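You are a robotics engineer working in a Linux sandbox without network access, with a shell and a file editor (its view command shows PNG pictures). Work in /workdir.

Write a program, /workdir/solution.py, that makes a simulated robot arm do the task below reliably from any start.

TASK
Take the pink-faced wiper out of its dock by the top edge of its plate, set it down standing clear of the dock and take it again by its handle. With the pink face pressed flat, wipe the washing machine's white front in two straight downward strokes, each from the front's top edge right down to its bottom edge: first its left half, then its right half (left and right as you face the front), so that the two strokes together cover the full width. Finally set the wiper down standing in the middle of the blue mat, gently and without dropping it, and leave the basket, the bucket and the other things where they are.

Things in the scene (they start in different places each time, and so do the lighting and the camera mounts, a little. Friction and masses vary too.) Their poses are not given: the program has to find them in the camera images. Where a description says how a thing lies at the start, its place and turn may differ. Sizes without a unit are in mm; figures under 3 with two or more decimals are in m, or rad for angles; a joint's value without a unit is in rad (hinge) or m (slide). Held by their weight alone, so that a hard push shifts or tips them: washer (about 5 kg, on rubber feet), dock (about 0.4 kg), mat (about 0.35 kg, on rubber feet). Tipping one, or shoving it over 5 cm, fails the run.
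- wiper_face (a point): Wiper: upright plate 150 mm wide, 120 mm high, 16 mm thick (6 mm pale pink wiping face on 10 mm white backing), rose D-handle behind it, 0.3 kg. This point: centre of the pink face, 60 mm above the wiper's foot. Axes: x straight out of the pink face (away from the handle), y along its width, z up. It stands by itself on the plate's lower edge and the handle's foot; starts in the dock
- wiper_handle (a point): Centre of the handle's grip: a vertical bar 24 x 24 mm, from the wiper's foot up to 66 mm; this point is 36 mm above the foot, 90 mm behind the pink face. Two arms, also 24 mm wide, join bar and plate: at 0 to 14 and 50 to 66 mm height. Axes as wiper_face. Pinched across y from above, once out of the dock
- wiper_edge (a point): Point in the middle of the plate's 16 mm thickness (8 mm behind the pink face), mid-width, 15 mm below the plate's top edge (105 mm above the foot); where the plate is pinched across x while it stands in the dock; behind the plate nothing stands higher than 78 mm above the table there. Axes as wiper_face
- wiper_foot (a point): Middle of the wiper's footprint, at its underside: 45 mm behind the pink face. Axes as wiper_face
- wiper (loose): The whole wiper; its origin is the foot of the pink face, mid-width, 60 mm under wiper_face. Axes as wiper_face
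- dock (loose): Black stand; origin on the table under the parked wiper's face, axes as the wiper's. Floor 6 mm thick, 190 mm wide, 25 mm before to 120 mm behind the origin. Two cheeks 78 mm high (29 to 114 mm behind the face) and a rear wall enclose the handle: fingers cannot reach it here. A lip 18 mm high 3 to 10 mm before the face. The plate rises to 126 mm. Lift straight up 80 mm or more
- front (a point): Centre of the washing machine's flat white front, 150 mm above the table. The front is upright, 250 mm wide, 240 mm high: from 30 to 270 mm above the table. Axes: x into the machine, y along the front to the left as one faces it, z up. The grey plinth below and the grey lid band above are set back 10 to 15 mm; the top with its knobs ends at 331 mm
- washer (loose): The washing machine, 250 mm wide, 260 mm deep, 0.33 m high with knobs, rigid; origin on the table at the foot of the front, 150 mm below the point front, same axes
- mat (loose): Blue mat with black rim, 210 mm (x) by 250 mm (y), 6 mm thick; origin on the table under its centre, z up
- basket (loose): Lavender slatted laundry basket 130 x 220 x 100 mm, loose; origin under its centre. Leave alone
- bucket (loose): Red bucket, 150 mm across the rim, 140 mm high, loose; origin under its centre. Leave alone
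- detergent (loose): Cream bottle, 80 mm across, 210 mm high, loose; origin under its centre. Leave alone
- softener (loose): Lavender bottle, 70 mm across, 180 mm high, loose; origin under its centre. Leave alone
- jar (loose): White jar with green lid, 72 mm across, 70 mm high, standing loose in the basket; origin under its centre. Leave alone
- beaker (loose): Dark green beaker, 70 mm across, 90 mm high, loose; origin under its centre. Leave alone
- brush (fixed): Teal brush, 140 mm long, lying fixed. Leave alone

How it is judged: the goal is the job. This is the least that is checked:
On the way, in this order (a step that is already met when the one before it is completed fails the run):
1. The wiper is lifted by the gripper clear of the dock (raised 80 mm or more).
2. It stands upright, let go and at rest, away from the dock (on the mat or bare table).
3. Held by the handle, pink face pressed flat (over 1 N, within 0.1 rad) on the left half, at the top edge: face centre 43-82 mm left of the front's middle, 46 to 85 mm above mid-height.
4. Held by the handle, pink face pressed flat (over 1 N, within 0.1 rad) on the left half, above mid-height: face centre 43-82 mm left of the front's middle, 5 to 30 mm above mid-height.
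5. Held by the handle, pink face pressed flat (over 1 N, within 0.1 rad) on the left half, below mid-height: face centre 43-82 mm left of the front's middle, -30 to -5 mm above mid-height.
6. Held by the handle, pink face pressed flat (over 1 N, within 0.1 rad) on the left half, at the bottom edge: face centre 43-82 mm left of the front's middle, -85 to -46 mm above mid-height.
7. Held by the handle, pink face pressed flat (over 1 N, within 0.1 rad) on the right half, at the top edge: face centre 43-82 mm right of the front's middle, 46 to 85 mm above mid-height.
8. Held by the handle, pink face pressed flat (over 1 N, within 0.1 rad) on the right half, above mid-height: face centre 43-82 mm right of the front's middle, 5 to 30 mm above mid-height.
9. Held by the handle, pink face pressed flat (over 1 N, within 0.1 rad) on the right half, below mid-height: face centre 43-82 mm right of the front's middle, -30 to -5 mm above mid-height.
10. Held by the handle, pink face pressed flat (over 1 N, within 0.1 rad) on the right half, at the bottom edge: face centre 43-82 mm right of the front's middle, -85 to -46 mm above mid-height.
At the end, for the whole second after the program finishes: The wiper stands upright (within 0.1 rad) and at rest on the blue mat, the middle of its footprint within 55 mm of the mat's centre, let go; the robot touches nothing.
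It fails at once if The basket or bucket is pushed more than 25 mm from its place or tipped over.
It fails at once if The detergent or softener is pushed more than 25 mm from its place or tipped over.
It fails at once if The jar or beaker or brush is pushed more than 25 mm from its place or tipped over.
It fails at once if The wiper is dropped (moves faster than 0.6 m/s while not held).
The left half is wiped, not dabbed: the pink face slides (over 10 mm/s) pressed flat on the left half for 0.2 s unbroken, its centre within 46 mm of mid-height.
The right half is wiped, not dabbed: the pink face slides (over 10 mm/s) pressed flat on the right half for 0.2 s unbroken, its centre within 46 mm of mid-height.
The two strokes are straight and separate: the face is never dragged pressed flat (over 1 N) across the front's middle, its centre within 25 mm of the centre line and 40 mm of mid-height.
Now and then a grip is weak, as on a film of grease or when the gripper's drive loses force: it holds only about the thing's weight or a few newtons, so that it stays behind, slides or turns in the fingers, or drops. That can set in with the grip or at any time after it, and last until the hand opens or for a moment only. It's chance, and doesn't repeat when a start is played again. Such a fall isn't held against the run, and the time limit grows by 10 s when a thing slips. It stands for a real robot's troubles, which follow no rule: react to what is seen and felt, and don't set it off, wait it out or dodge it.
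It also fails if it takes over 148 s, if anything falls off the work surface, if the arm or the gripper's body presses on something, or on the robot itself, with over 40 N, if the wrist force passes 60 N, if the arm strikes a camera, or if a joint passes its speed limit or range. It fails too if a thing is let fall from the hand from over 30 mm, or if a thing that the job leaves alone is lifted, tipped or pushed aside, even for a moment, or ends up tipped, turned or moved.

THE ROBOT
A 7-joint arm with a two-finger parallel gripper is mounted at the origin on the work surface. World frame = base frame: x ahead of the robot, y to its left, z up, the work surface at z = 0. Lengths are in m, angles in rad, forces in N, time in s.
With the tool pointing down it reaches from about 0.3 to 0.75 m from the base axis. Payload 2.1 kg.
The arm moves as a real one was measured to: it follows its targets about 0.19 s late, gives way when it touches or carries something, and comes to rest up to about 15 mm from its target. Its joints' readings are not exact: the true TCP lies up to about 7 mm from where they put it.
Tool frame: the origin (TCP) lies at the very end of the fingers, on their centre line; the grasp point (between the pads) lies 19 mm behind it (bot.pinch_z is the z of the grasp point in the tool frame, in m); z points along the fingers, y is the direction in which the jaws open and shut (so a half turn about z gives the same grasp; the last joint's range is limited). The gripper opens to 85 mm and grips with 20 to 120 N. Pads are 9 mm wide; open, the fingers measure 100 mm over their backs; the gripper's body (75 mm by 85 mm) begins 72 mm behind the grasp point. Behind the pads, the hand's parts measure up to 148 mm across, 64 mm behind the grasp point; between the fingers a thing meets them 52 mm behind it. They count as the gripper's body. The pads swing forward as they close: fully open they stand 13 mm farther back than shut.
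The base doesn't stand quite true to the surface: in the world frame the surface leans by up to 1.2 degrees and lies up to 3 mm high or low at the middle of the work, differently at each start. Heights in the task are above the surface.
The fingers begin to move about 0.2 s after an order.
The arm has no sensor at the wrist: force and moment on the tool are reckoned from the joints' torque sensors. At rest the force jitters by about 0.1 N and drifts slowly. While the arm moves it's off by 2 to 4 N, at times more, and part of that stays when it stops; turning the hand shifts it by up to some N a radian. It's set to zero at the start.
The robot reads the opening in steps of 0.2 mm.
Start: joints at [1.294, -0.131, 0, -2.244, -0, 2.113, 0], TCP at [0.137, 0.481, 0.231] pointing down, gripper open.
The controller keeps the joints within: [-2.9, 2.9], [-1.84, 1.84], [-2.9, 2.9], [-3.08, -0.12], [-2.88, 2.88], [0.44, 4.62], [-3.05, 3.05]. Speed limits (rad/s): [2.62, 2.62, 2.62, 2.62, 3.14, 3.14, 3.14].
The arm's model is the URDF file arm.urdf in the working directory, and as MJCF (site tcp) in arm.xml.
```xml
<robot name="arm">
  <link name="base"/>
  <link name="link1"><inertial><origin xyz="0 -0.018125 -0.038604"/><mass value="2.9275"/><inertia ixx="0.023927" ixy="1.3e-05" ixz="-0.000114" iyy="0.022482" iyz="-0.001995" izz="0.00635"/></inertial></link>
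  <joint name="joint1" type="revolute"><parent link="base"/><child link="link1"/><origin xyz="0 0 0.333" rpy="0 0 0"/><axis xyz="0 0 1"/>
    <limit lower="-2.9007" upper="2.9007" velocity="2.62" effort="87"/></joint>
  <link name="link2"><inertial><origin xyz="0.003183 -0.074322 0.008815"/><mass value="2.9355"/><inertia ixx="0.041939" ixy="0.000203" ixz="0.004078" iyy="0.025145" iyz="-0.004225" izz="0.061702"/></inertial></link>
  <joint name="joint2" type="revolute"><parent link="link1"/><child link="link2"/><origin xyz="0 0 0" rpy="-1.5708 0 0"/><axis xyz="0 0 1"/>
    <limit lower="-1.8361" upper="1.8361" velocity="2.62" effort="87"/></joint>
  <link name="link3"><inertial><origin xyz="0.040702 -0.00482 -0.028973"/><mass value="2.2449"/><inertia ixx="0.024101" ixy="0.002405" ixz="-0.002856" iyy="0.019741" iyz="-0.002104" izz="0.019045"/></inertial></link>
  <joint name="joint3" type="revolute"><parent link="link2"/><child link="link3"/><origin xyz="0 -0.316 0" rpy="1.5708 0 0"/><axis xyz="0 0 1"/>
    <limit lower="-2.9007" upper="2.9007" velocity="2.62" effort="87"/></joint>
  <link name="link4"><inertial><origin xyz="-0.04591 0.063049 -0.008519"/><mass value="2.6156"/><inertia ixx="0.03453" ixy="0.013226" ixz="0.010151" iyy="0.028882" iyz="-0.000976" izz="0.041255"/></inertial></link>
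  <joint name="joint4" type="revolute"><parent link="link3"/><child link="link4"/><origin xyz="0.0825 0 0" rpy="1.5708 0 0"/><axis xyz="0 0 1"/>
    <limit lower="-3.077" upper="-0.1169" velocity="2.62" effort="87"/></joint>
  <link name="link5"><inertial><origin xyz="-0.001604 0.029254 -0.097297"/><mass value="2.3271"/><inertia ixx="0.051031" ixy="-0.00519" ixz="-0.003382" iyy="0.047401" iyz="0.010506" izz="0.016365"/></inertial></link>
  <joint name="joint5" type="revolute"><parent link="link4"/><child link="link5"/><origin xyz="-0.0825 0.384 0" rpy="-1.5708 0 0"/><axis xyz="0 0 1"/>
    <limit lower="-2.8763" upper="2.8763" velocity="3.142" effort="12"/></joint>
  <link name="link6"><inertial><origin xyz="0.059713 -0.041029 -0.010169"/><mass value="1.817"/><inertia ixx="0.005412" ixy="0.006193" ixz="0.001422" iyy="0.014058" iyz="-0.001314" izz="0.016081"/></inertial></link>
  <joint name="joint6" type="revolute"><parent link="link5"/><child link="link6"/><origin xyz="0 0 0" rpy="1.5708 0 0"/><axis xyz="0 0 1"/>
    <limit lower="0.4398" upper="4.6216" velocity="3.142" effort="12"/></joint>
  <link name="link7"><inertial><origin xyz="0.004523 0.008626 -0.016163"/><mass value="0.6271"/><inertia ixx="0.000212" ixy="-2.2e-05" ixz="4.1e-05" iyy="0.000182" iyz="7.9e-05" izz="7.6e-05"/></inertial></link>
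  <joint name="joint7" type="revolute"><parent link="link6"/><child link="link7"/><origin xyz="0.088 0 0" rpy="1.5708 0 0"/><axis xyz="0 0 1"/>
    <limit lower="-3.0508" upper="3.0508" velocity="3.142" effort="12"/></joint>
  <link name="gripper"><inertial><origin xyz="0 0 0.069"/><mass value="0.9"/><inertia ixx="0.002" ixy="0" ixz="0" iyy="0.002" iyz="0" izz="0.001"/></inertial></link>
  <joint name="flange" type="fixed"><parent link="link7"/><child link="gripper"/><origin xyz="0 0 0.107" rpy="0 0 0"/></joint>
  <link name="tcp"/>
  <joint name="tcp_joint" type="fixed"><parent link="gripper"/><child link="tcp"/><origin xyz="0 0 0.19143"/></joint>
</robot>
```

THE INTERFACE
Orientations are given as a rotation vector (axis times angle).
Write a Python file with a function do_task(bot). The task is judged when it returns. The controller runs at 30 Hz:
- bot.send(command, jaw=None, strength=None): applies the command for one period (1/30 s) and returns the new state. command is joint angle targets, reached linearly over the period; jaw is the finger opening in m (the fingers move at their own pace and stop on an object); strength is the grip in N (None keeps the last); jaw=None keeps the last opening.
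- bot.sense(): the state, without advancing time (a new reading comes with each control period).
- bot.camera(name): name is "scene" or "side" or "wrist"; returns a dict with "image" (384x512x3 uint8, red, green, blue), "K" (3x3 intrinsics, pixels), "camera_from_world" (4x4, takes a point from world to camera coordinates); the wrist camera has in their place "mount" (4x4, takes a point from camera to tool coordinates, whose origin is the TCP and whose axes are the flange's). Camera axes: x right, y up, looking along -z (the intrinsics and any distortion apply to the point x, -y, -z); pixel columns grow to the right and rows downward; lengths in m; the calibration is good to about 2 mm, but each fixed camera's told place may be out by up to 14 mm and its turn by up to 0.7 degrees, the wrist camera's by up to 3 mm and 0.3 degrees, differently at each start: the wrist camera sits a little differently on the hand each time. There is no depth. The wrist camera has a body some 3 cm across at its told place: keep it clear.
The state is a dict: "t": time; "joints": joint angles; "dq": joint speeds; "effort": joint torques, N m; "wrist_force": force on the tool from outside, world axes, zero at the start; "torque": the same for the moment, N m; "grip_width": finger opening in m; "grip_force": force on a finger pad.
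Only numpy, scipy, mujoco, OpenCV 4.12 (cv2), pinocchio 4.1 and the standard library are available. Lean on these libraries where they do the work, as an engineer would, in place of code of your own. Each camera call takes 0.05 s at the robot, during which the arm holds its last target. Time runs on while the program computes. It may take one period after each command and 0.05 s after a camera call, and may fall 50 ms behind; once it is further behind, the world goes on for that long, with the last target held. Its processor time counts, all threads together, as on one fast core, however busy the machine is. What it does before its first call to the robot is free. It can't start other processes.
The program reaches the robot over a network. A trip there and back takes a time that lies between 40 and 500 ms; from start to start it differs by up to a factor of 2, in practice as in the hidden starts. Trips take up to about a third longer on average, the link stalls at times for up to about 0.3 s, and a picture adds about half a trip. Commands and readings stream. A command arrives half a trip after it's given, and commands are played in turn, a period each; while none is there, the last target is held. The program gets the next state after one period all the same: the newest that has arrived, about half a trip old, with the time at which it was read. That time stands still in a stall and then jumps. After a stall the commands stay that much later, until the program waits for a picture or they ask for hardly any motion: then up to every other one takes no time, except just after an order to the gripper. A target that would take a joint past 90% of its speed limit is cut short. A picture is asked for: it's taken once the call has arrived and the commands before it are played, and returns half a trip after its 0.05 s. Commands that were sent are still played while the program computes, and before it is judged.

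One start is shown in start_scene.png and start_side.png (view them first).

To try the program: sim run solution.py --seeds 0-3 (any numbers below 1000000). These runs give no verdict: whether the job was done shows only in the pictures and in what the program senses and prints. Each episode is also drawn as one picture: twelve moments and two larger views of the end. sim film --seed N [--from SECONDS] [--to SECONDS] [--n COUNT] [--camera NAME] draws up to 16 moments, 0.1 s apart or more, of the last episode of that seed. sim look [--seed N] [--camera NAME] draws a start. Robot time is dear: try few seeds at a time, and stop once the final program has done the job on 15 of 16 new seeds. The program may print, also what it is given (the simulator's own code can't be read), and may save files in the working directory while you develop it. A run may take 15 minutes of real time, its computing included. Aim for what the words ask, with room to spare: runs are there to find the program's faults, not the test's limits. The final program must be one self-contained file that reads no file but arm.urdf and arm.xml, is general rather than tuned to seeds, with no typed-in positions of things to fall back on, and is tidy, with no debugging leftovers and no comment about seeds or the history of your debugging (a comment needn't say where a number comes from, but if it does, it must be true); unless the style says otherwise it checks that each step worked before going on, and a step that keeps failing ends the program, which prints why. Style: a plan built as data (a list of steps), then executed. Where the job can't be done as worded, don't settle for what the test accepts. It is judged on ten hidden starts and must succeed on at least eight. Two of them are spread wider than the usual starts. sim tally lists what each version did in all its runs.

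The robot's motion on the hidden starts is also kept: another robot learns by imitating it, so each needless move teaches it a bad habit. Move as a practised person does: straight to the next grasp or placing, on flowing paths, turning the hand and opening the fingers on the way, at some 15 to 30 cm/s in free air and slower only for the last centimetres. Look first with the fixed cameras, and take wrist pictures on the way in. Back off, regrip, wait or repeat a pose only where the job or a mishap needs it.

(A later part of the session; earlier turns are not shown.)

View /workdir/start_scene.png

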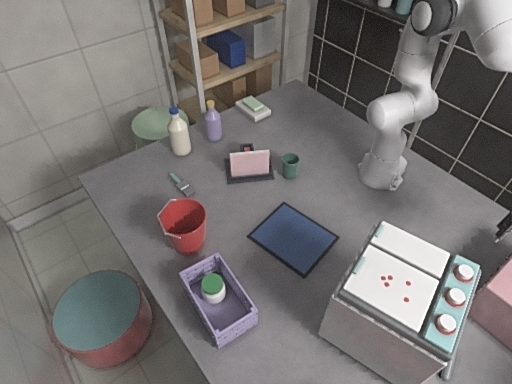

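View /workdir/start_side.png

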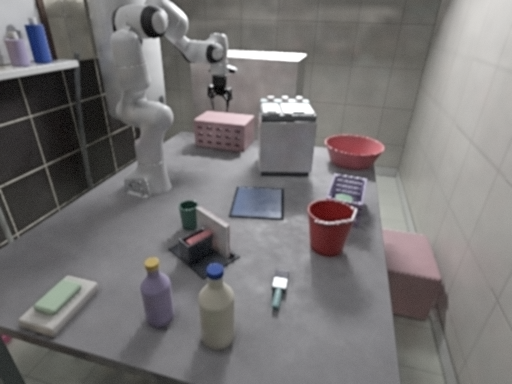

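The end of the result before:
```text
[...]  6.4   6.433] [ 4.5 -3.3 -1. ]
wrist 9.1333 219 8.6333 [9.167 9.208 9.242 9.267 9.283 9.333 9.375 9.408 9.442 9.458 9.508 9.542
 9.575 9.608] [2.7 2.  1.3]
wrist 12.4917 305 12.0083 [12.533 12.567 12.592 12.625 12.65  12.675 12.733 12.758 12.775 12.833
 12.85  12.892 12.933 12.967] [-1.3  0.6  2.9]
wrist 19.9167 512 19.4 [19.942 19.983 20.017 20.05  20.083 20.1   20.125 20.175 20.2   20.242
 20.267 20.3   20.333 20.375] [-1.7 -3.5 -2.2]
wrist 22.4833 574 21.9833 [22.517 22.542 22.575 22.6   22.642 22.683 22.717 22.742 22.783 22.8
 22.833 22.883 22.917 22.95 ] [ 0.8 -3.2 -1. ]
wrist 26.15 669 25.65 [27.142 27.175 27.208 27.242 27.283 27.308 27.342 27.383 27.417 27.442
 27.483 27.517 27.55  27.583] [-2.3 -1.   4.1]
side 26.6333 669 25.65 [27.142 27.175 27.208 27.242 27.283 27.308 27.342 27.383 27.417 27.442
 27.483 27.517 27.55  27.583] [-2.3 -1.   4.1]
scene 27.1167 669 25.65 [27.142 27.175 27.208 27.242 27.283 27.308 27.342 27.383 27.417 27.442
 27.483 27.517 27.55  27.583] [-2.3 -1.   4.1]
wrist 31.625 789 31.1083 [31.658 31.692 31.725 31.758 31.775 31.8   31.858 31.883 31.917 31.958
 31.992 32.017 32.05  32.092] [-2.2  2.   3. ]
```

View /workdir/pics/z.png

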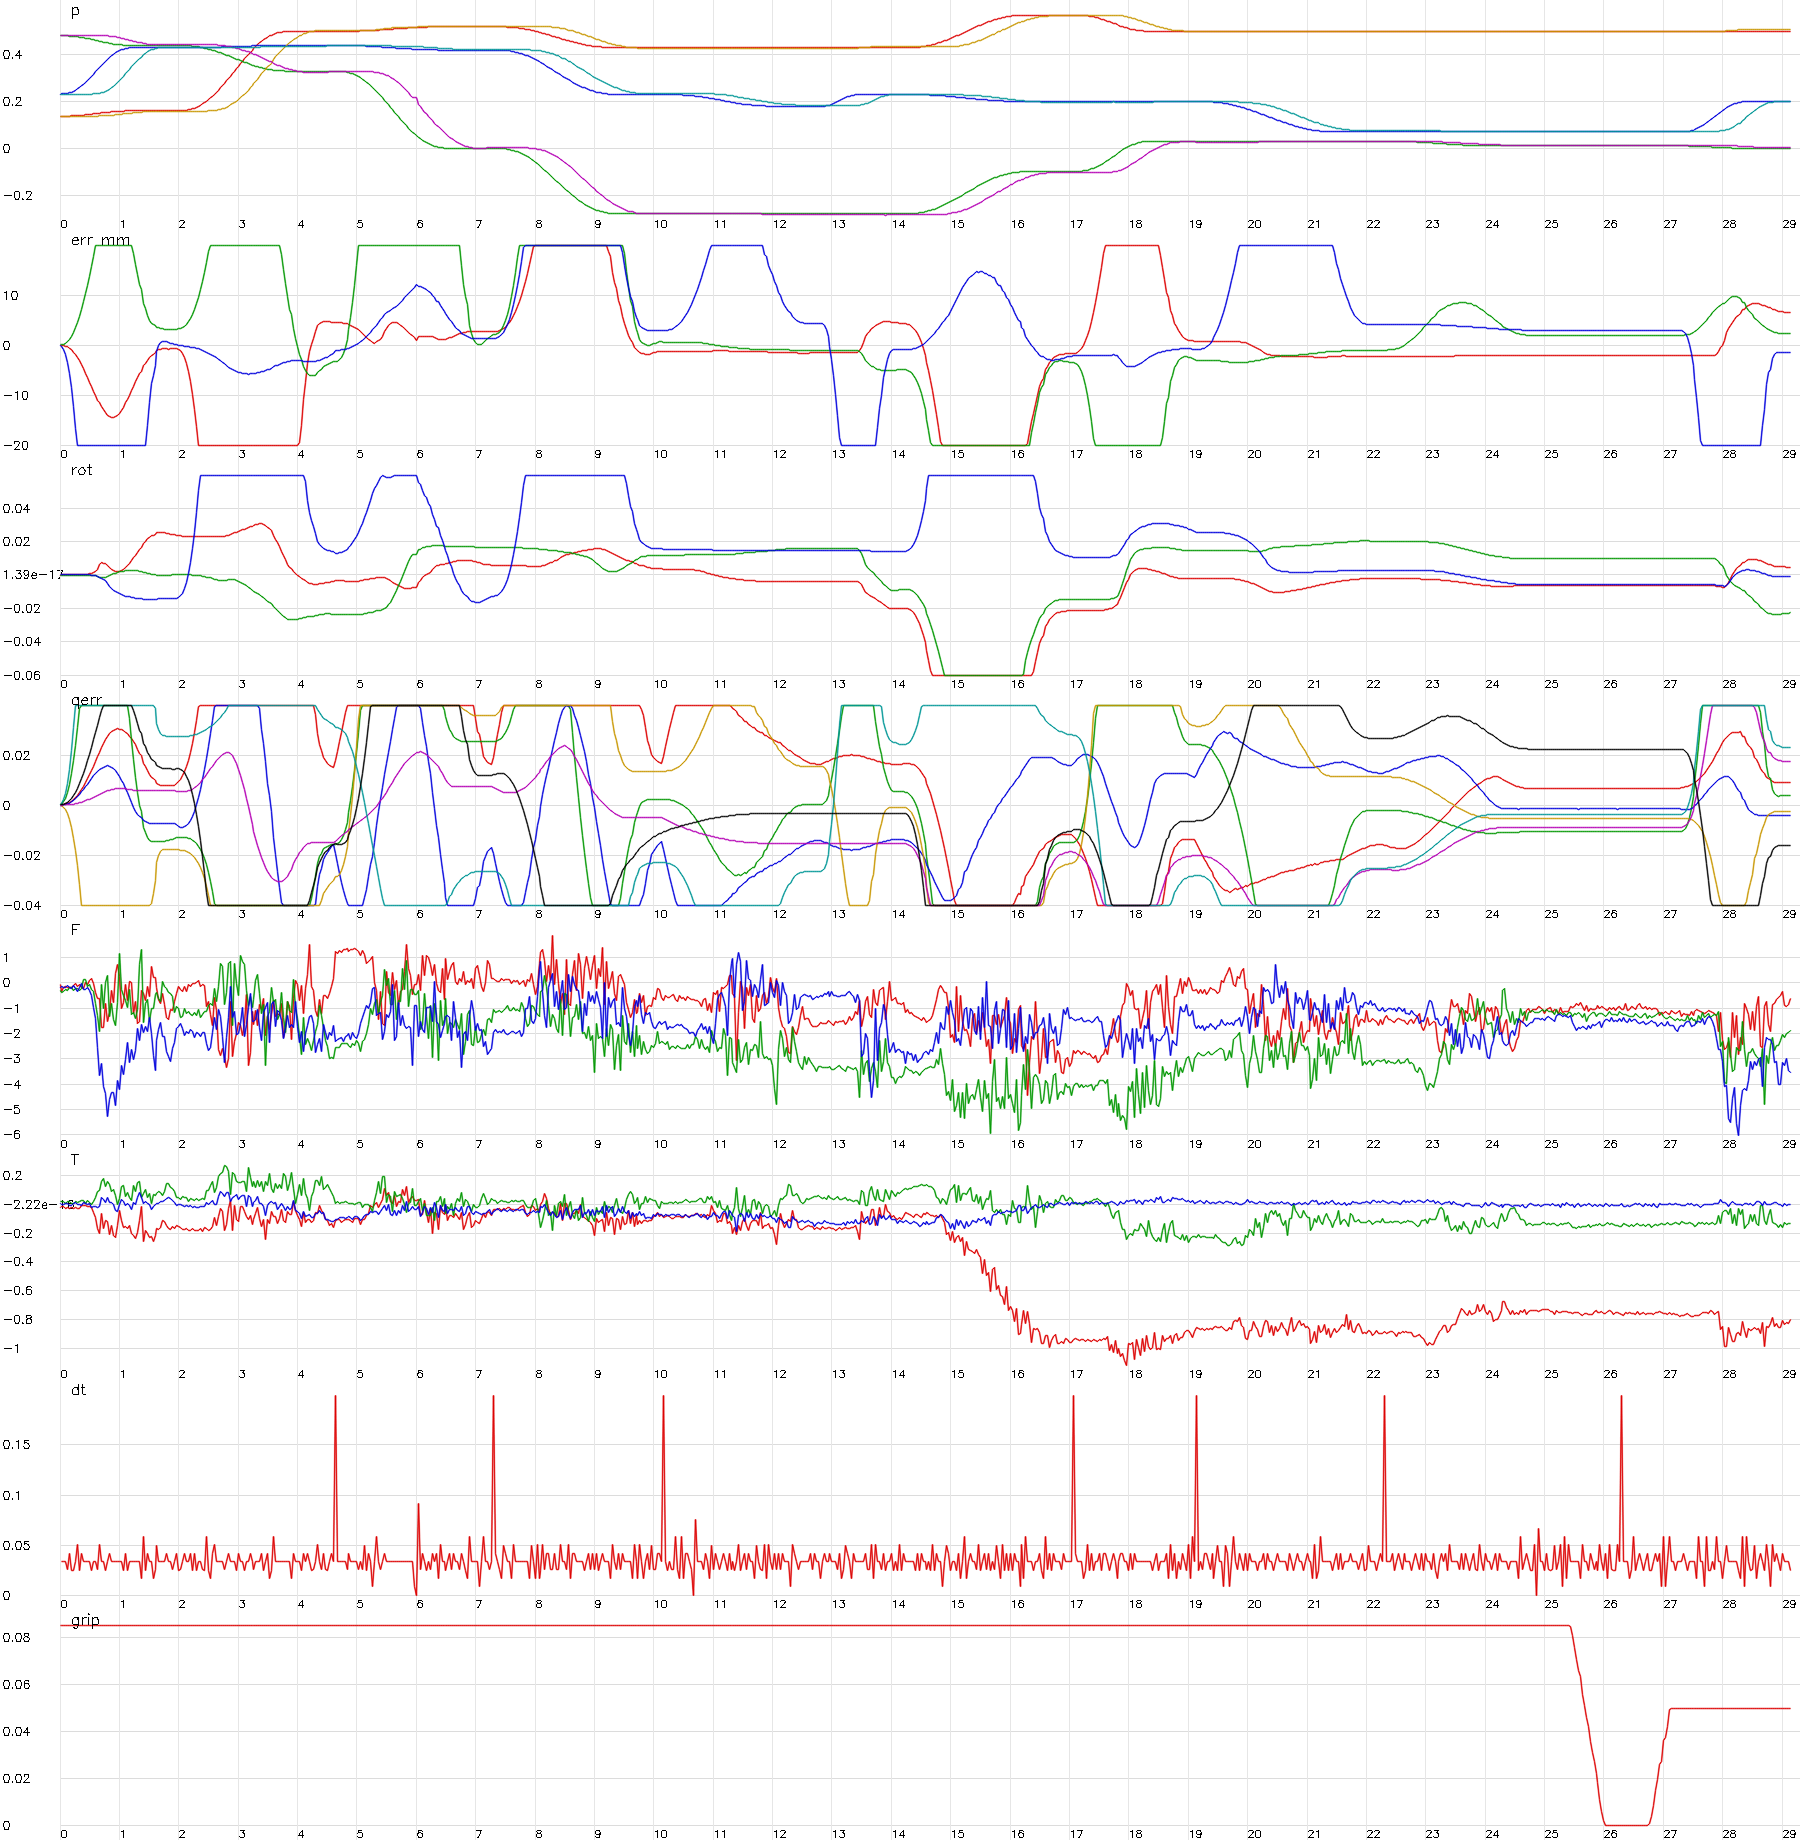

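```bash
cd /workdir; cat > dev/id1.py <<'E'
import sys; sys.path.insert(0,'dev')
from ex1 import *; from plot import plot
from scipy.optimize import least_squares
from scipy.ndimage import gaussian_filter1d as gf
np.set_printoptions(precision=3,suppress=True,linewidth=160)
log,pics=pickle.load(open('data/ex1.pkl','rb'))
t=np.array([l[2]['t'] for l in log]); qc=np.array([l[0] for l in log]); q=np.array([l[2]['joints'] for l in log]); dq=np.array([l[2]['dq'] for l in log]); ef=np.array([l[2]['effort'] for l in log])
cuts=sorted(set([p[3] for p in pics]+[len(log)]))
tc=np.zeros(len(t))
for a,b in zip(cuts,cuts[1:]):
    k=np.arange(a,b); tc[k]=k/30+np.median(t[k]-k/30)
ok=np.r_[True,np.diff(t)>1e-4]
tt=np.arange(t[0],t[-1],1/120); I=lambda x,T,Y:np.stack([np.interp(x,T,y) for y in Y.T],1)
V=gf(I(tt,t[ok],dq[ok]),3,axis=0); A=np.gradient(V,1/120,axis=0); A=I(t,tt,A)
Js=[];Ma=[];G=[]
for a,v,ac in zip(q,dq,A):
    Js.append(fk(a)[2]); D.qvel[:]=v; mujoco.mj_forward(M,D); Mm=np.zeros((7,7)); 
    r=np.zeros(7); mujoco.mj_mulM(M,D,r,ac); Ma.append(r); G.append(D.qfrc_bias.copy())
J=np.array(Js);Ma=np.array(Ma);G=np.array(G)
Pt=np.einsum('nij,nik->njk',J[:,:3],J[:,:3]);Pr=np.einsum('nij,nik->njk',J[:,3:],J[:,3:])
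mv=np.abs(dq)>.015
def tau(x):
    d=x[0];Kq=x[1:8];Kd=x[8:15];kx,kr,dx,dr=x[15:19]
    e=I(t-d,tc,qc)-q
    return Kq*e+np.einsum('njk,nk->nj',kx*Pt+kr*Pr,e)-Kd*dq-np.einsum('njk,nk->nj',dx*Pt+dr*Pr,dq)
def res(x):
    return ((tau(x)-Ma-x[19:26]*np.sign(dq)-x[26:33])*mv).ravel()
x0=np.r_[.3,40,30,50,25,35,25,10,4,6,5,5,3,2,1,400,15,37,2,np.ones(7)*.5,np.zeros(7)]
def res2(x): return np.r_[res(x),(x[1:8]-x0[1:8])*2]
r=least_squares(res2,x0,loss='soft_l1',f_scale=.2,x_scale=np.abs(x0)+.1);x=r.x
print(x[0],x[1:8],x[8:15],x[15:19],x[19:26],x[26:],sep='\n');print(res(x).reshape(-1,7).std(0))
plot([('j%d'%j,t,np.c_[tau(x)[:,j]-Ma[:,j],np.tanh(dq[:,j]/.01)*x[19+j],(ef-G-Ma)[:,j]]) for j in range(7)],'pics/z.png')
E
python3 dev/id1.py
```

View /workdir/pics/z.png

```text
0.3104373099752559
[39.982 30.03  49.986  7.523 34.998 24.971  9.954]
[8.488 6.721 8.578 3.07  6.529 3.724 1.792]
[178.006   2.005  26.167   0.579]
[0.675 0.747 0.574 0.254 0.936 0.729 0.194]
[ 0.185 -0.246  0.274 -0.102 -0.003 -0.09  -0.04 ]
[0.235 0.15  0.185 0.16  0.087 0.154 0.043]
```

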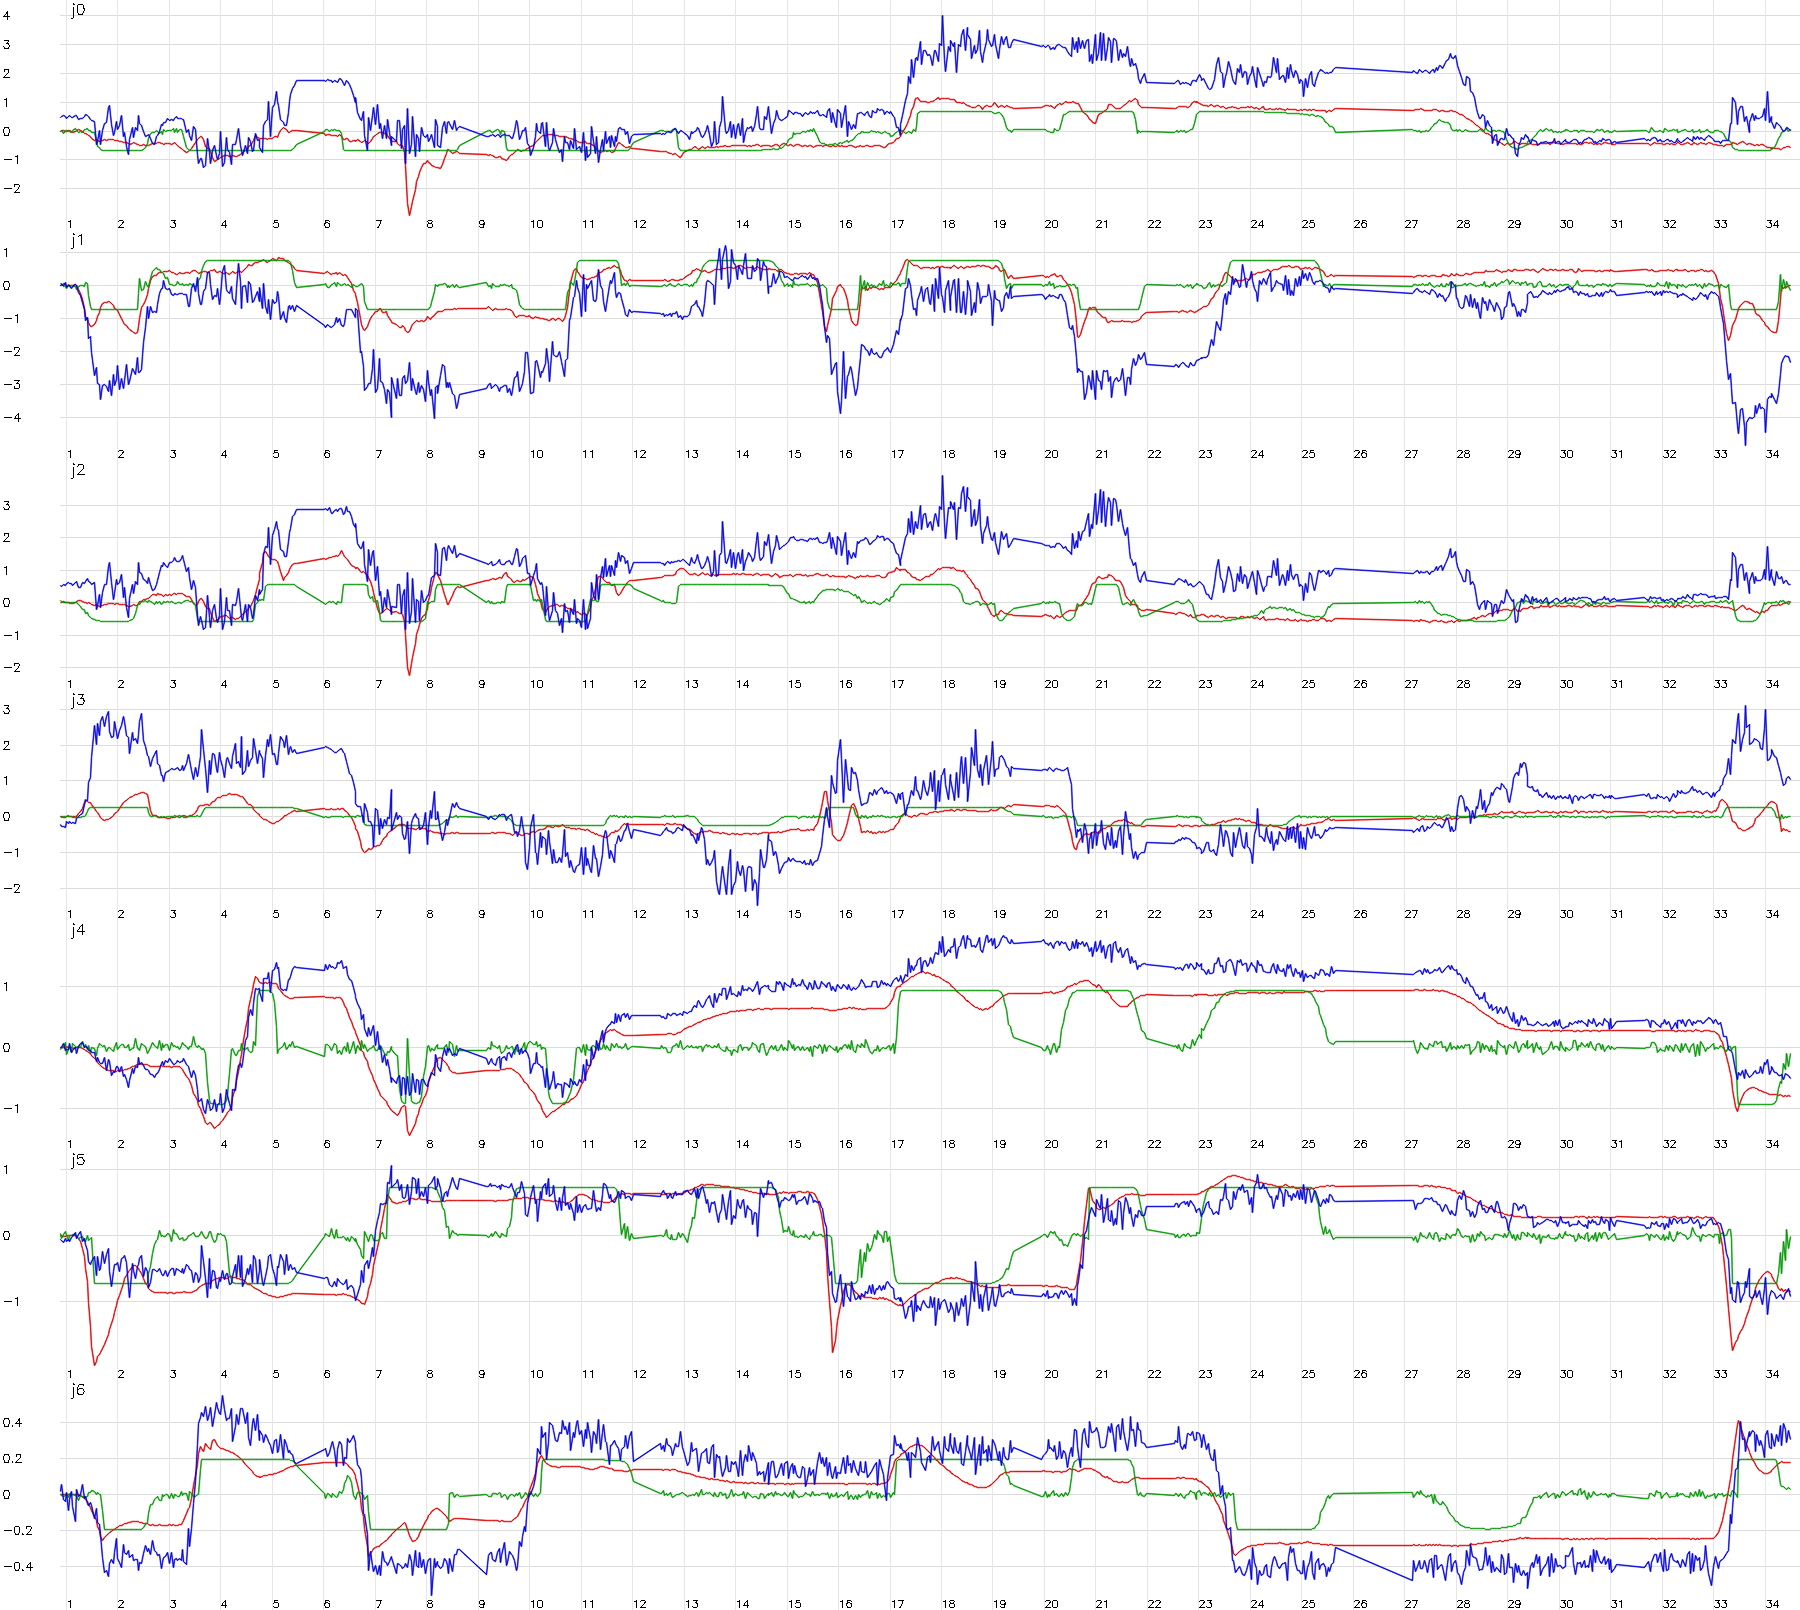

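```bash
cd /workdir; cat >> dev/id1.py <<'E'
print('----')
good=~((t>7.5)&(t<8.7))
# payload regressors
Rs=np.array([fk(a)[1] for a in q]); g=np.array([0,0,9.81])
Y=[np.einsum('nij,i->nj',J[:,:3],g)]+[np.einsum('nij,ni->nj',J[:,3:],np.cross(Rs[:,:,k],g)) for k in range(3)]
Y=np.stack(Y,-1)
def res3(x): return ((tau(x)+G+x[19:26]+Y@x[26:30]-ef)[good]/[.3,.3,.3,.3,.1,.1,.05]).ravel()
x0=np.r_[x0[:19],np.zeros(11)]
r=least_squares(res3,x0,loss='soft_l1',x_scale=np.abs(x0)+.1);x=r.x
print(x[0],x[1:8],x[8:15],x[15:19],x[19:26],x[26:],sep='\n');print(res3(x).reshape(-1,7).std(0))
Tq=tau(x)-Ma
for j in range(7):
    m=good&mv[:,j]; print(j,np.linalg.lstsq(np.c_[np.sign(dq[m,j]),dq[m,j],np.ones(m.sum())],Tq[m,j],rcond=None)[0])
plot([('j%d'%j,t,np.c_[np.clip(Tq[:,j],-4,4),np.tanh(dq[:,j]/.01),(ef-G-Ma-x[19:26]-Y@x[26:30])[:,j]]) for j in range(7)],'pics/z.png')
E
python3 dev/id1.py
```

View /workdir/pics/z.png

```text
0.3104373099752559
[39.982 30.03  49.986  7.523 34.998 24.971  9.954]
[8.488 6.721 8.578 3.07  6.529 3.724 1.792]
[178.006   2.005  26.167   0.579]
[0.675 0.747 0.574 0.254 0.936 0.729 0.194]
[ 0.185 -0.246  0.274 -0.102 -0.003 -0.09  -0.04 ]
[0.235 0.15  0.185 0.16  0.087 0.154 0.043]
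----
0.37582276151931193
[53.234 45.268 23.875 29.859 33.153 20.227 15.112]
[ 5.942  6.917 -0.32   6.431  3.93   1.811  1.961]
[265.527   6.429  22.495   0.977]
[ 0.927  1.56   0.889 -1.587  0.287 -0.29  -0.006]
[ 0.505 -0.003  0.007 -0.105]
[1.816 1.866 1.74  2.555 1.721 2.861 1.372]
0 [0.828 2.476 0.287]
1 [ 0.902  1.759 -0.353]
2 [0.32  7.067 0.121]
3 [ 0.458  1.777 -0.29 ]
4 [ 0.961  1.091 -0.019]
5 [ 0.603 -0.017 -0.157]
6 [ 0.341  0.004 -0.044]
```

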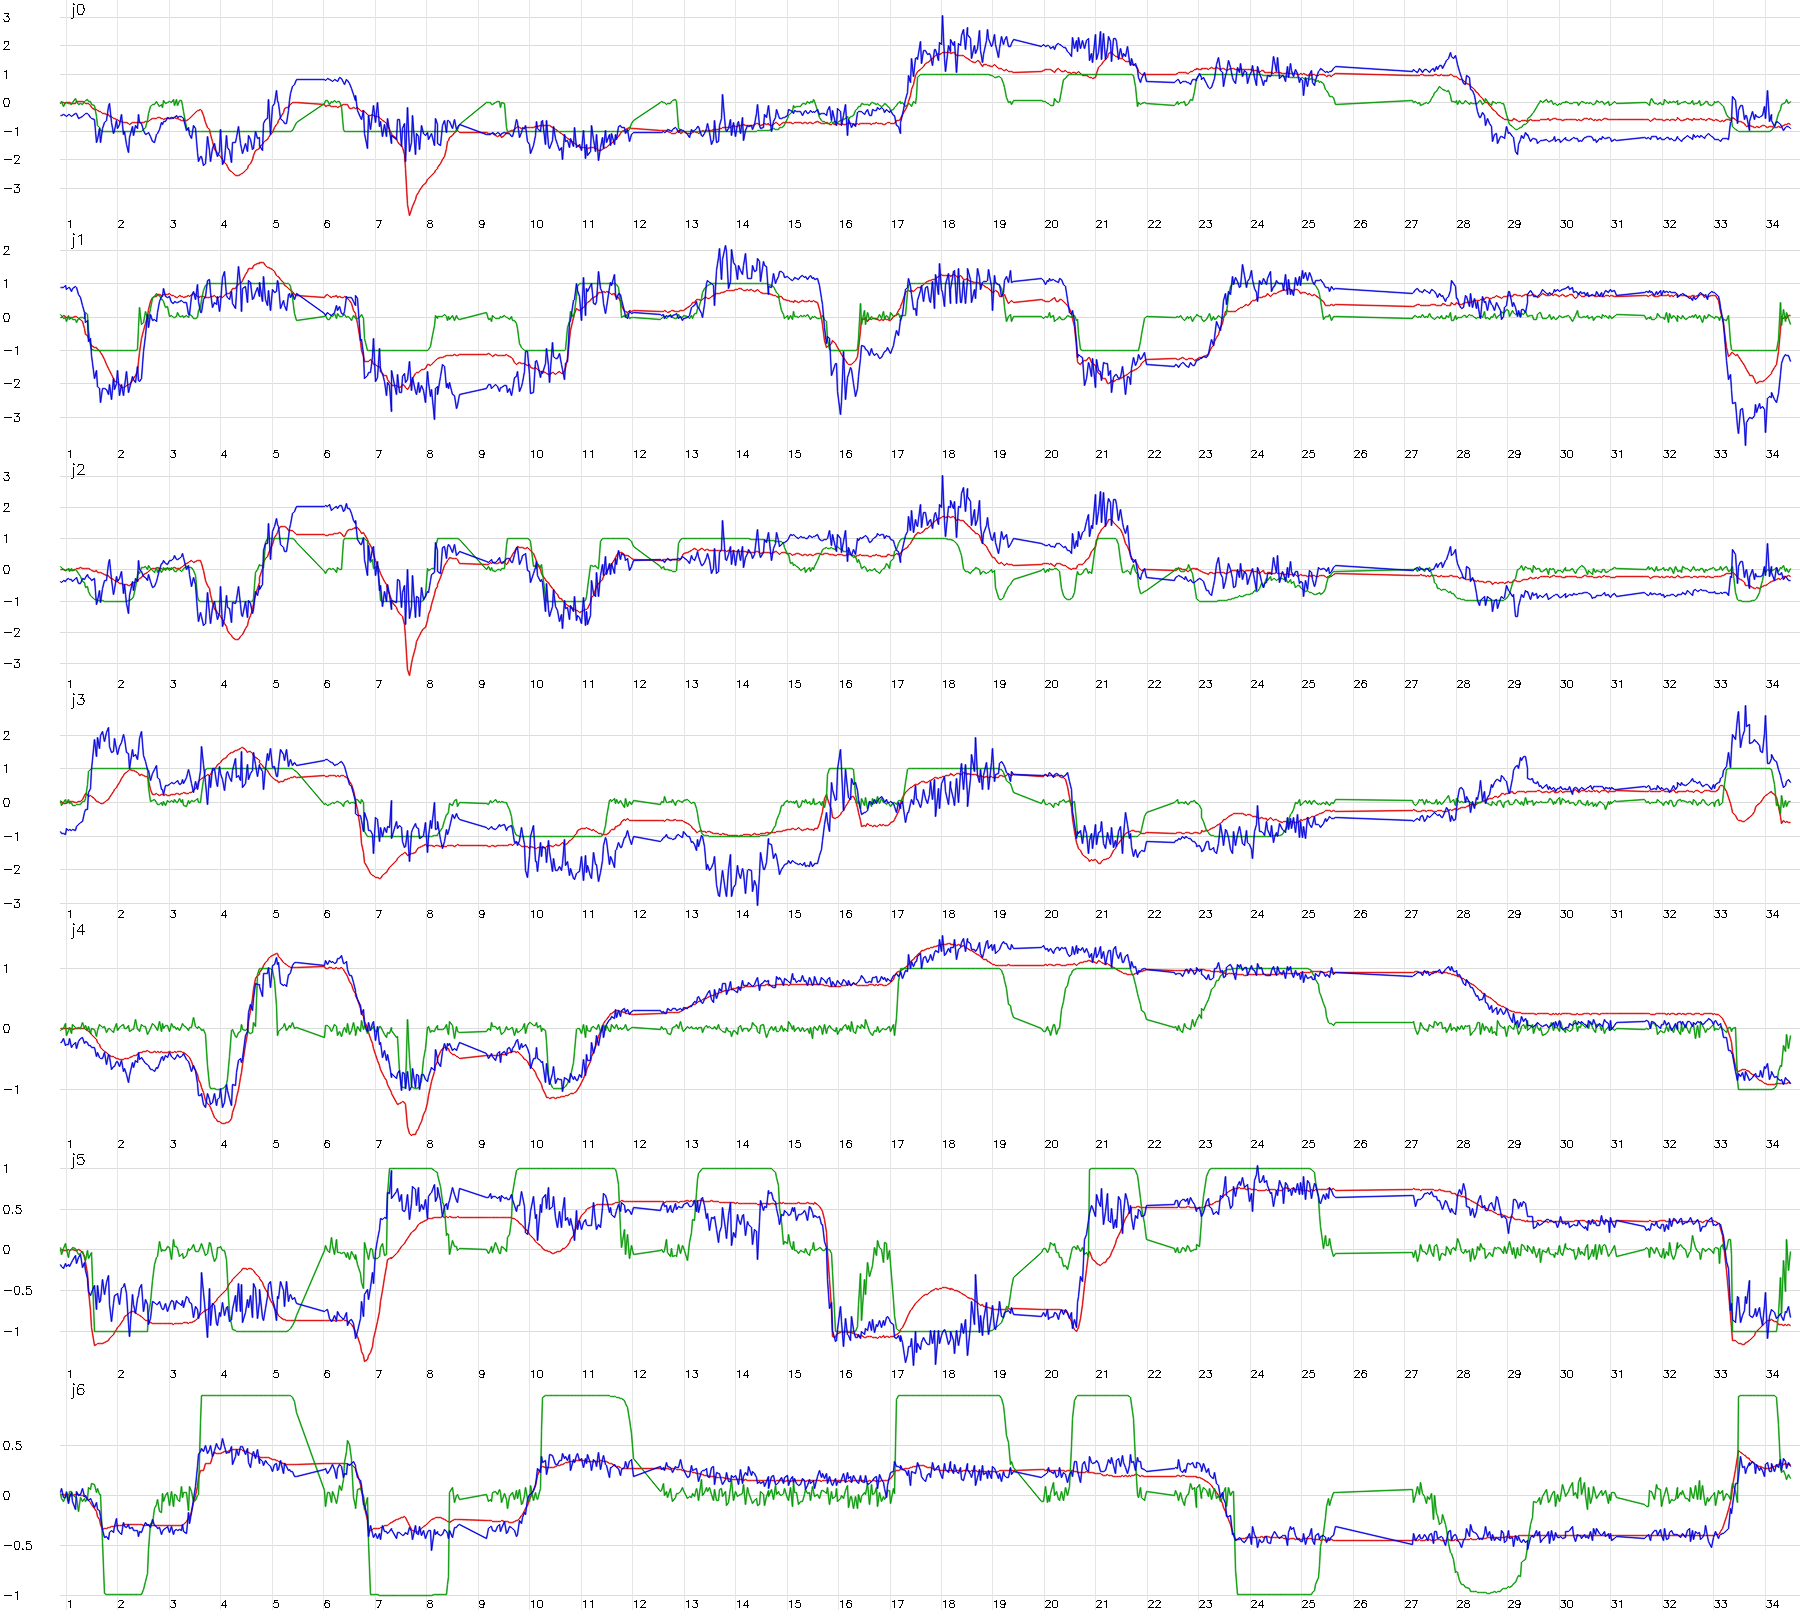

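```bash
cd /workdir; cat > dev/id2.py <<'E'
import os; os.environ['OMP_NUM_THREADS']='1'; os.environ['OPENBLAS_NUM_THREADS']='1'
import sys; sys.path.insert(0,'dev')
from ex1 import *; from plot import plot
from scipy.optimize import least_squares
from multiprocessing import Pool
np.set_printoptions(precision=3,suppress=True,linewidth=160)
log,pics=pickle.load(open('data/ex1.pkl','rb'))
t=np.array([l[2]['t'] for l in log]); qc=np.array([l[0] for l in log]); q=np.array([l[2]['joints'] for l in log]); dq=np.array([l[2]['dq'] for l in log]); ef=np.array([l[2]['effort'] for l in log])
cuts=sorted(set([p[3] for p in pics]+[len(log)]))
tc=np.zeros(len(t))
for a,b in zip(cuts,cuts[1:]):
    k=np.arange(a,b); tc[k]=k/30+np.median(t[k]-k/30)
I=lambda x,T,Y:np.stack([np.interp(x,T,y) for y in Y.T],1)
good=~((t>7.5)&(t<8.4))
m=mujoco.MjModel.from_xml_path('arm.xml'); m.opt.gravity[:]=0; m.opt.timestep=1/200; d=mujoco.MjData(m); m.opt.integrator=3
m.dof_solimp[:,:2]=.999; m.dof_solref[:,0]=.01
tt=np.arange(t[0],t[-1]+.01,1/200)
def sim(x):
    Kq=x[1:8];Kd=x[8:15];kx,kr,dx,dr=x[15:19]; m.dof_frictionloss[:]=np.abs(x[19:26]); m.dof_damping[:]=np.abs(Kd); m.site_pos[0,2]=x[26]
    mujoco.mj_resetData(m,d); d.qpos[:]=q[0]; C=I(tt-x[0],tc,qc); out=np.zeros((len(tt),7)); J=np.zeros((6,7))
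    K=np.repeat([kx,kr],3);B=np.repeat([dx,dr],3)
    for i,c in enumerate(C):
        out[i]=d.qpos; mujoco.mj_step1(m,d); mujoco.mj_jacSite(m,d,J[:3],J[3:],0); e=c-d.qpos
        d.qfrc_applied[:]=Kq*e+J.T@(K*(J@e)-B*(J@d.qvel))+x[27:34]; mujoco.mj_step2(m,d)
    return I(t,tt,out)
J=np.array([fk(a)[2] for a in q])
x0=np.r_[.3,40,30,50,25,35,25,10,4,6,5,5,3,2,1,400,15,37,2,1.2,1.2,1,1.2,1,.7,.35,0.0,np.zeros(7)]
sc=np.r_[.05,x0[1:26],.1,np.ones(7)*.3]
def res(x):
    e=sim(x)-q
    return np.r_[(e[good]/.003).ravel(),(np.einsum('nij,nj->ni',J[:,:3],e)[good]/.001).ravel(),(x-x0)/sc*3]
if __name__=='__main__':
    P=Pool(4)
    def jac(x):
        R=P.map(res,[x]+[x+np.eye(len(x))[i]*sc[i]*.01 for i in range(len(x))]); return np.stack([(r-R[0])/(s*.01) for r,s in zip(R[1:],sc)],1)
    r=least_squares(res,x0,jac,loss='soft_l1',x_scale=sc,max_nfev=25);x=r.x
    print(x[0],x[1:8],x[8:15],x[15:19],x[19:26],x[26:],sep='\n'); e=sim(x)-q; print(e[good].std(0)*1e3); np.save('data/armfit.npy',x)
    plot([('q',t,e*good[:,None]),('p',t,np.einsum('nij,nj->ni',J[:,:3],e)*1e3*good[:,None])],'pics/z.png')
E
time python3 dev/id2.py
```

View /workdir/pics/z.png

```text
0.3772743189206801
[40.803 27.066 51.926 29.703 33.887 26.056  7.09 ]
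[5.948 7.201 6.684 6.698 3.856 2.081 0.904]
[399.053  12.545  36.077   1.787]
[0.743 1.084 0.609 0.937 0.837 0.799 0.27 ]
[-0.002  0.003  0.28  -0.061  0.254 -0.078  0.112  0.015]
[1.115 1.076 1.107 1.78  0.421 1.891 1.417]

real	0m34.847s
user	1m49.016s
sys	0m0.356s
```

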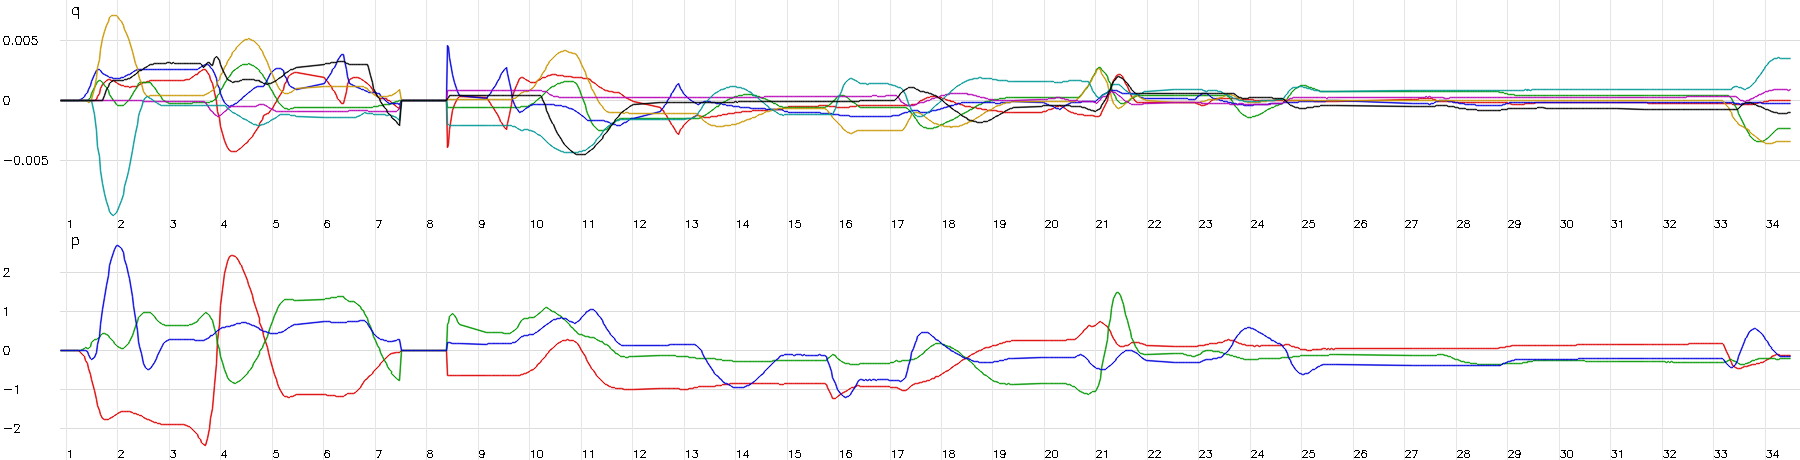

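```bash
cd /workdir; cat > dev/meas.py <<'E'
import sys; sys.path.insert(0,'dev')
from ex1 import *; import cv2
log,pics=pickle.load(open('data/ex1.pkl','rb'))
def up(i,box,f):
    x0,y0,x1,y1=box; im=cv2.resize(pics[i][1]['image'][y0:y1,x0:x1,::-1],None,fx=f,fy=f,interpolation=cv2.INTER_CUBIC)
    for x in range(x0-x0%20+20,x1,20): cv2.putText(im,str(x),(int((x-x0+.5)*f),12),0,.4,(0,255,255)); cv2.line(im,(int((x-x0+.5)*f),0),(int((x-x0+.5)*f),20),(0,255,255))
    for y in range(y0-y0%20+20,y1,20): cv2.putText(im,str(y),(0,int((y-y0+.5)*f)),0,.4,(0,255,255)); cv2.line(im,(0,int((y-y0+.5)*f)),(30,int((y-y0+.5)*f)),(0,255,255))
    return im
cv2.imwrite('pics/z.png',np.vstack([np.hstack([up(2,(110,40,360,290),4),up(3,(262,30,512,280),4)]),np.hstack([up(4,(130,60,380,310),4),up(5,(140,0,390,250),4)])]))
E
python3 dev/meas.py
```

View /workdir/pics/z.png

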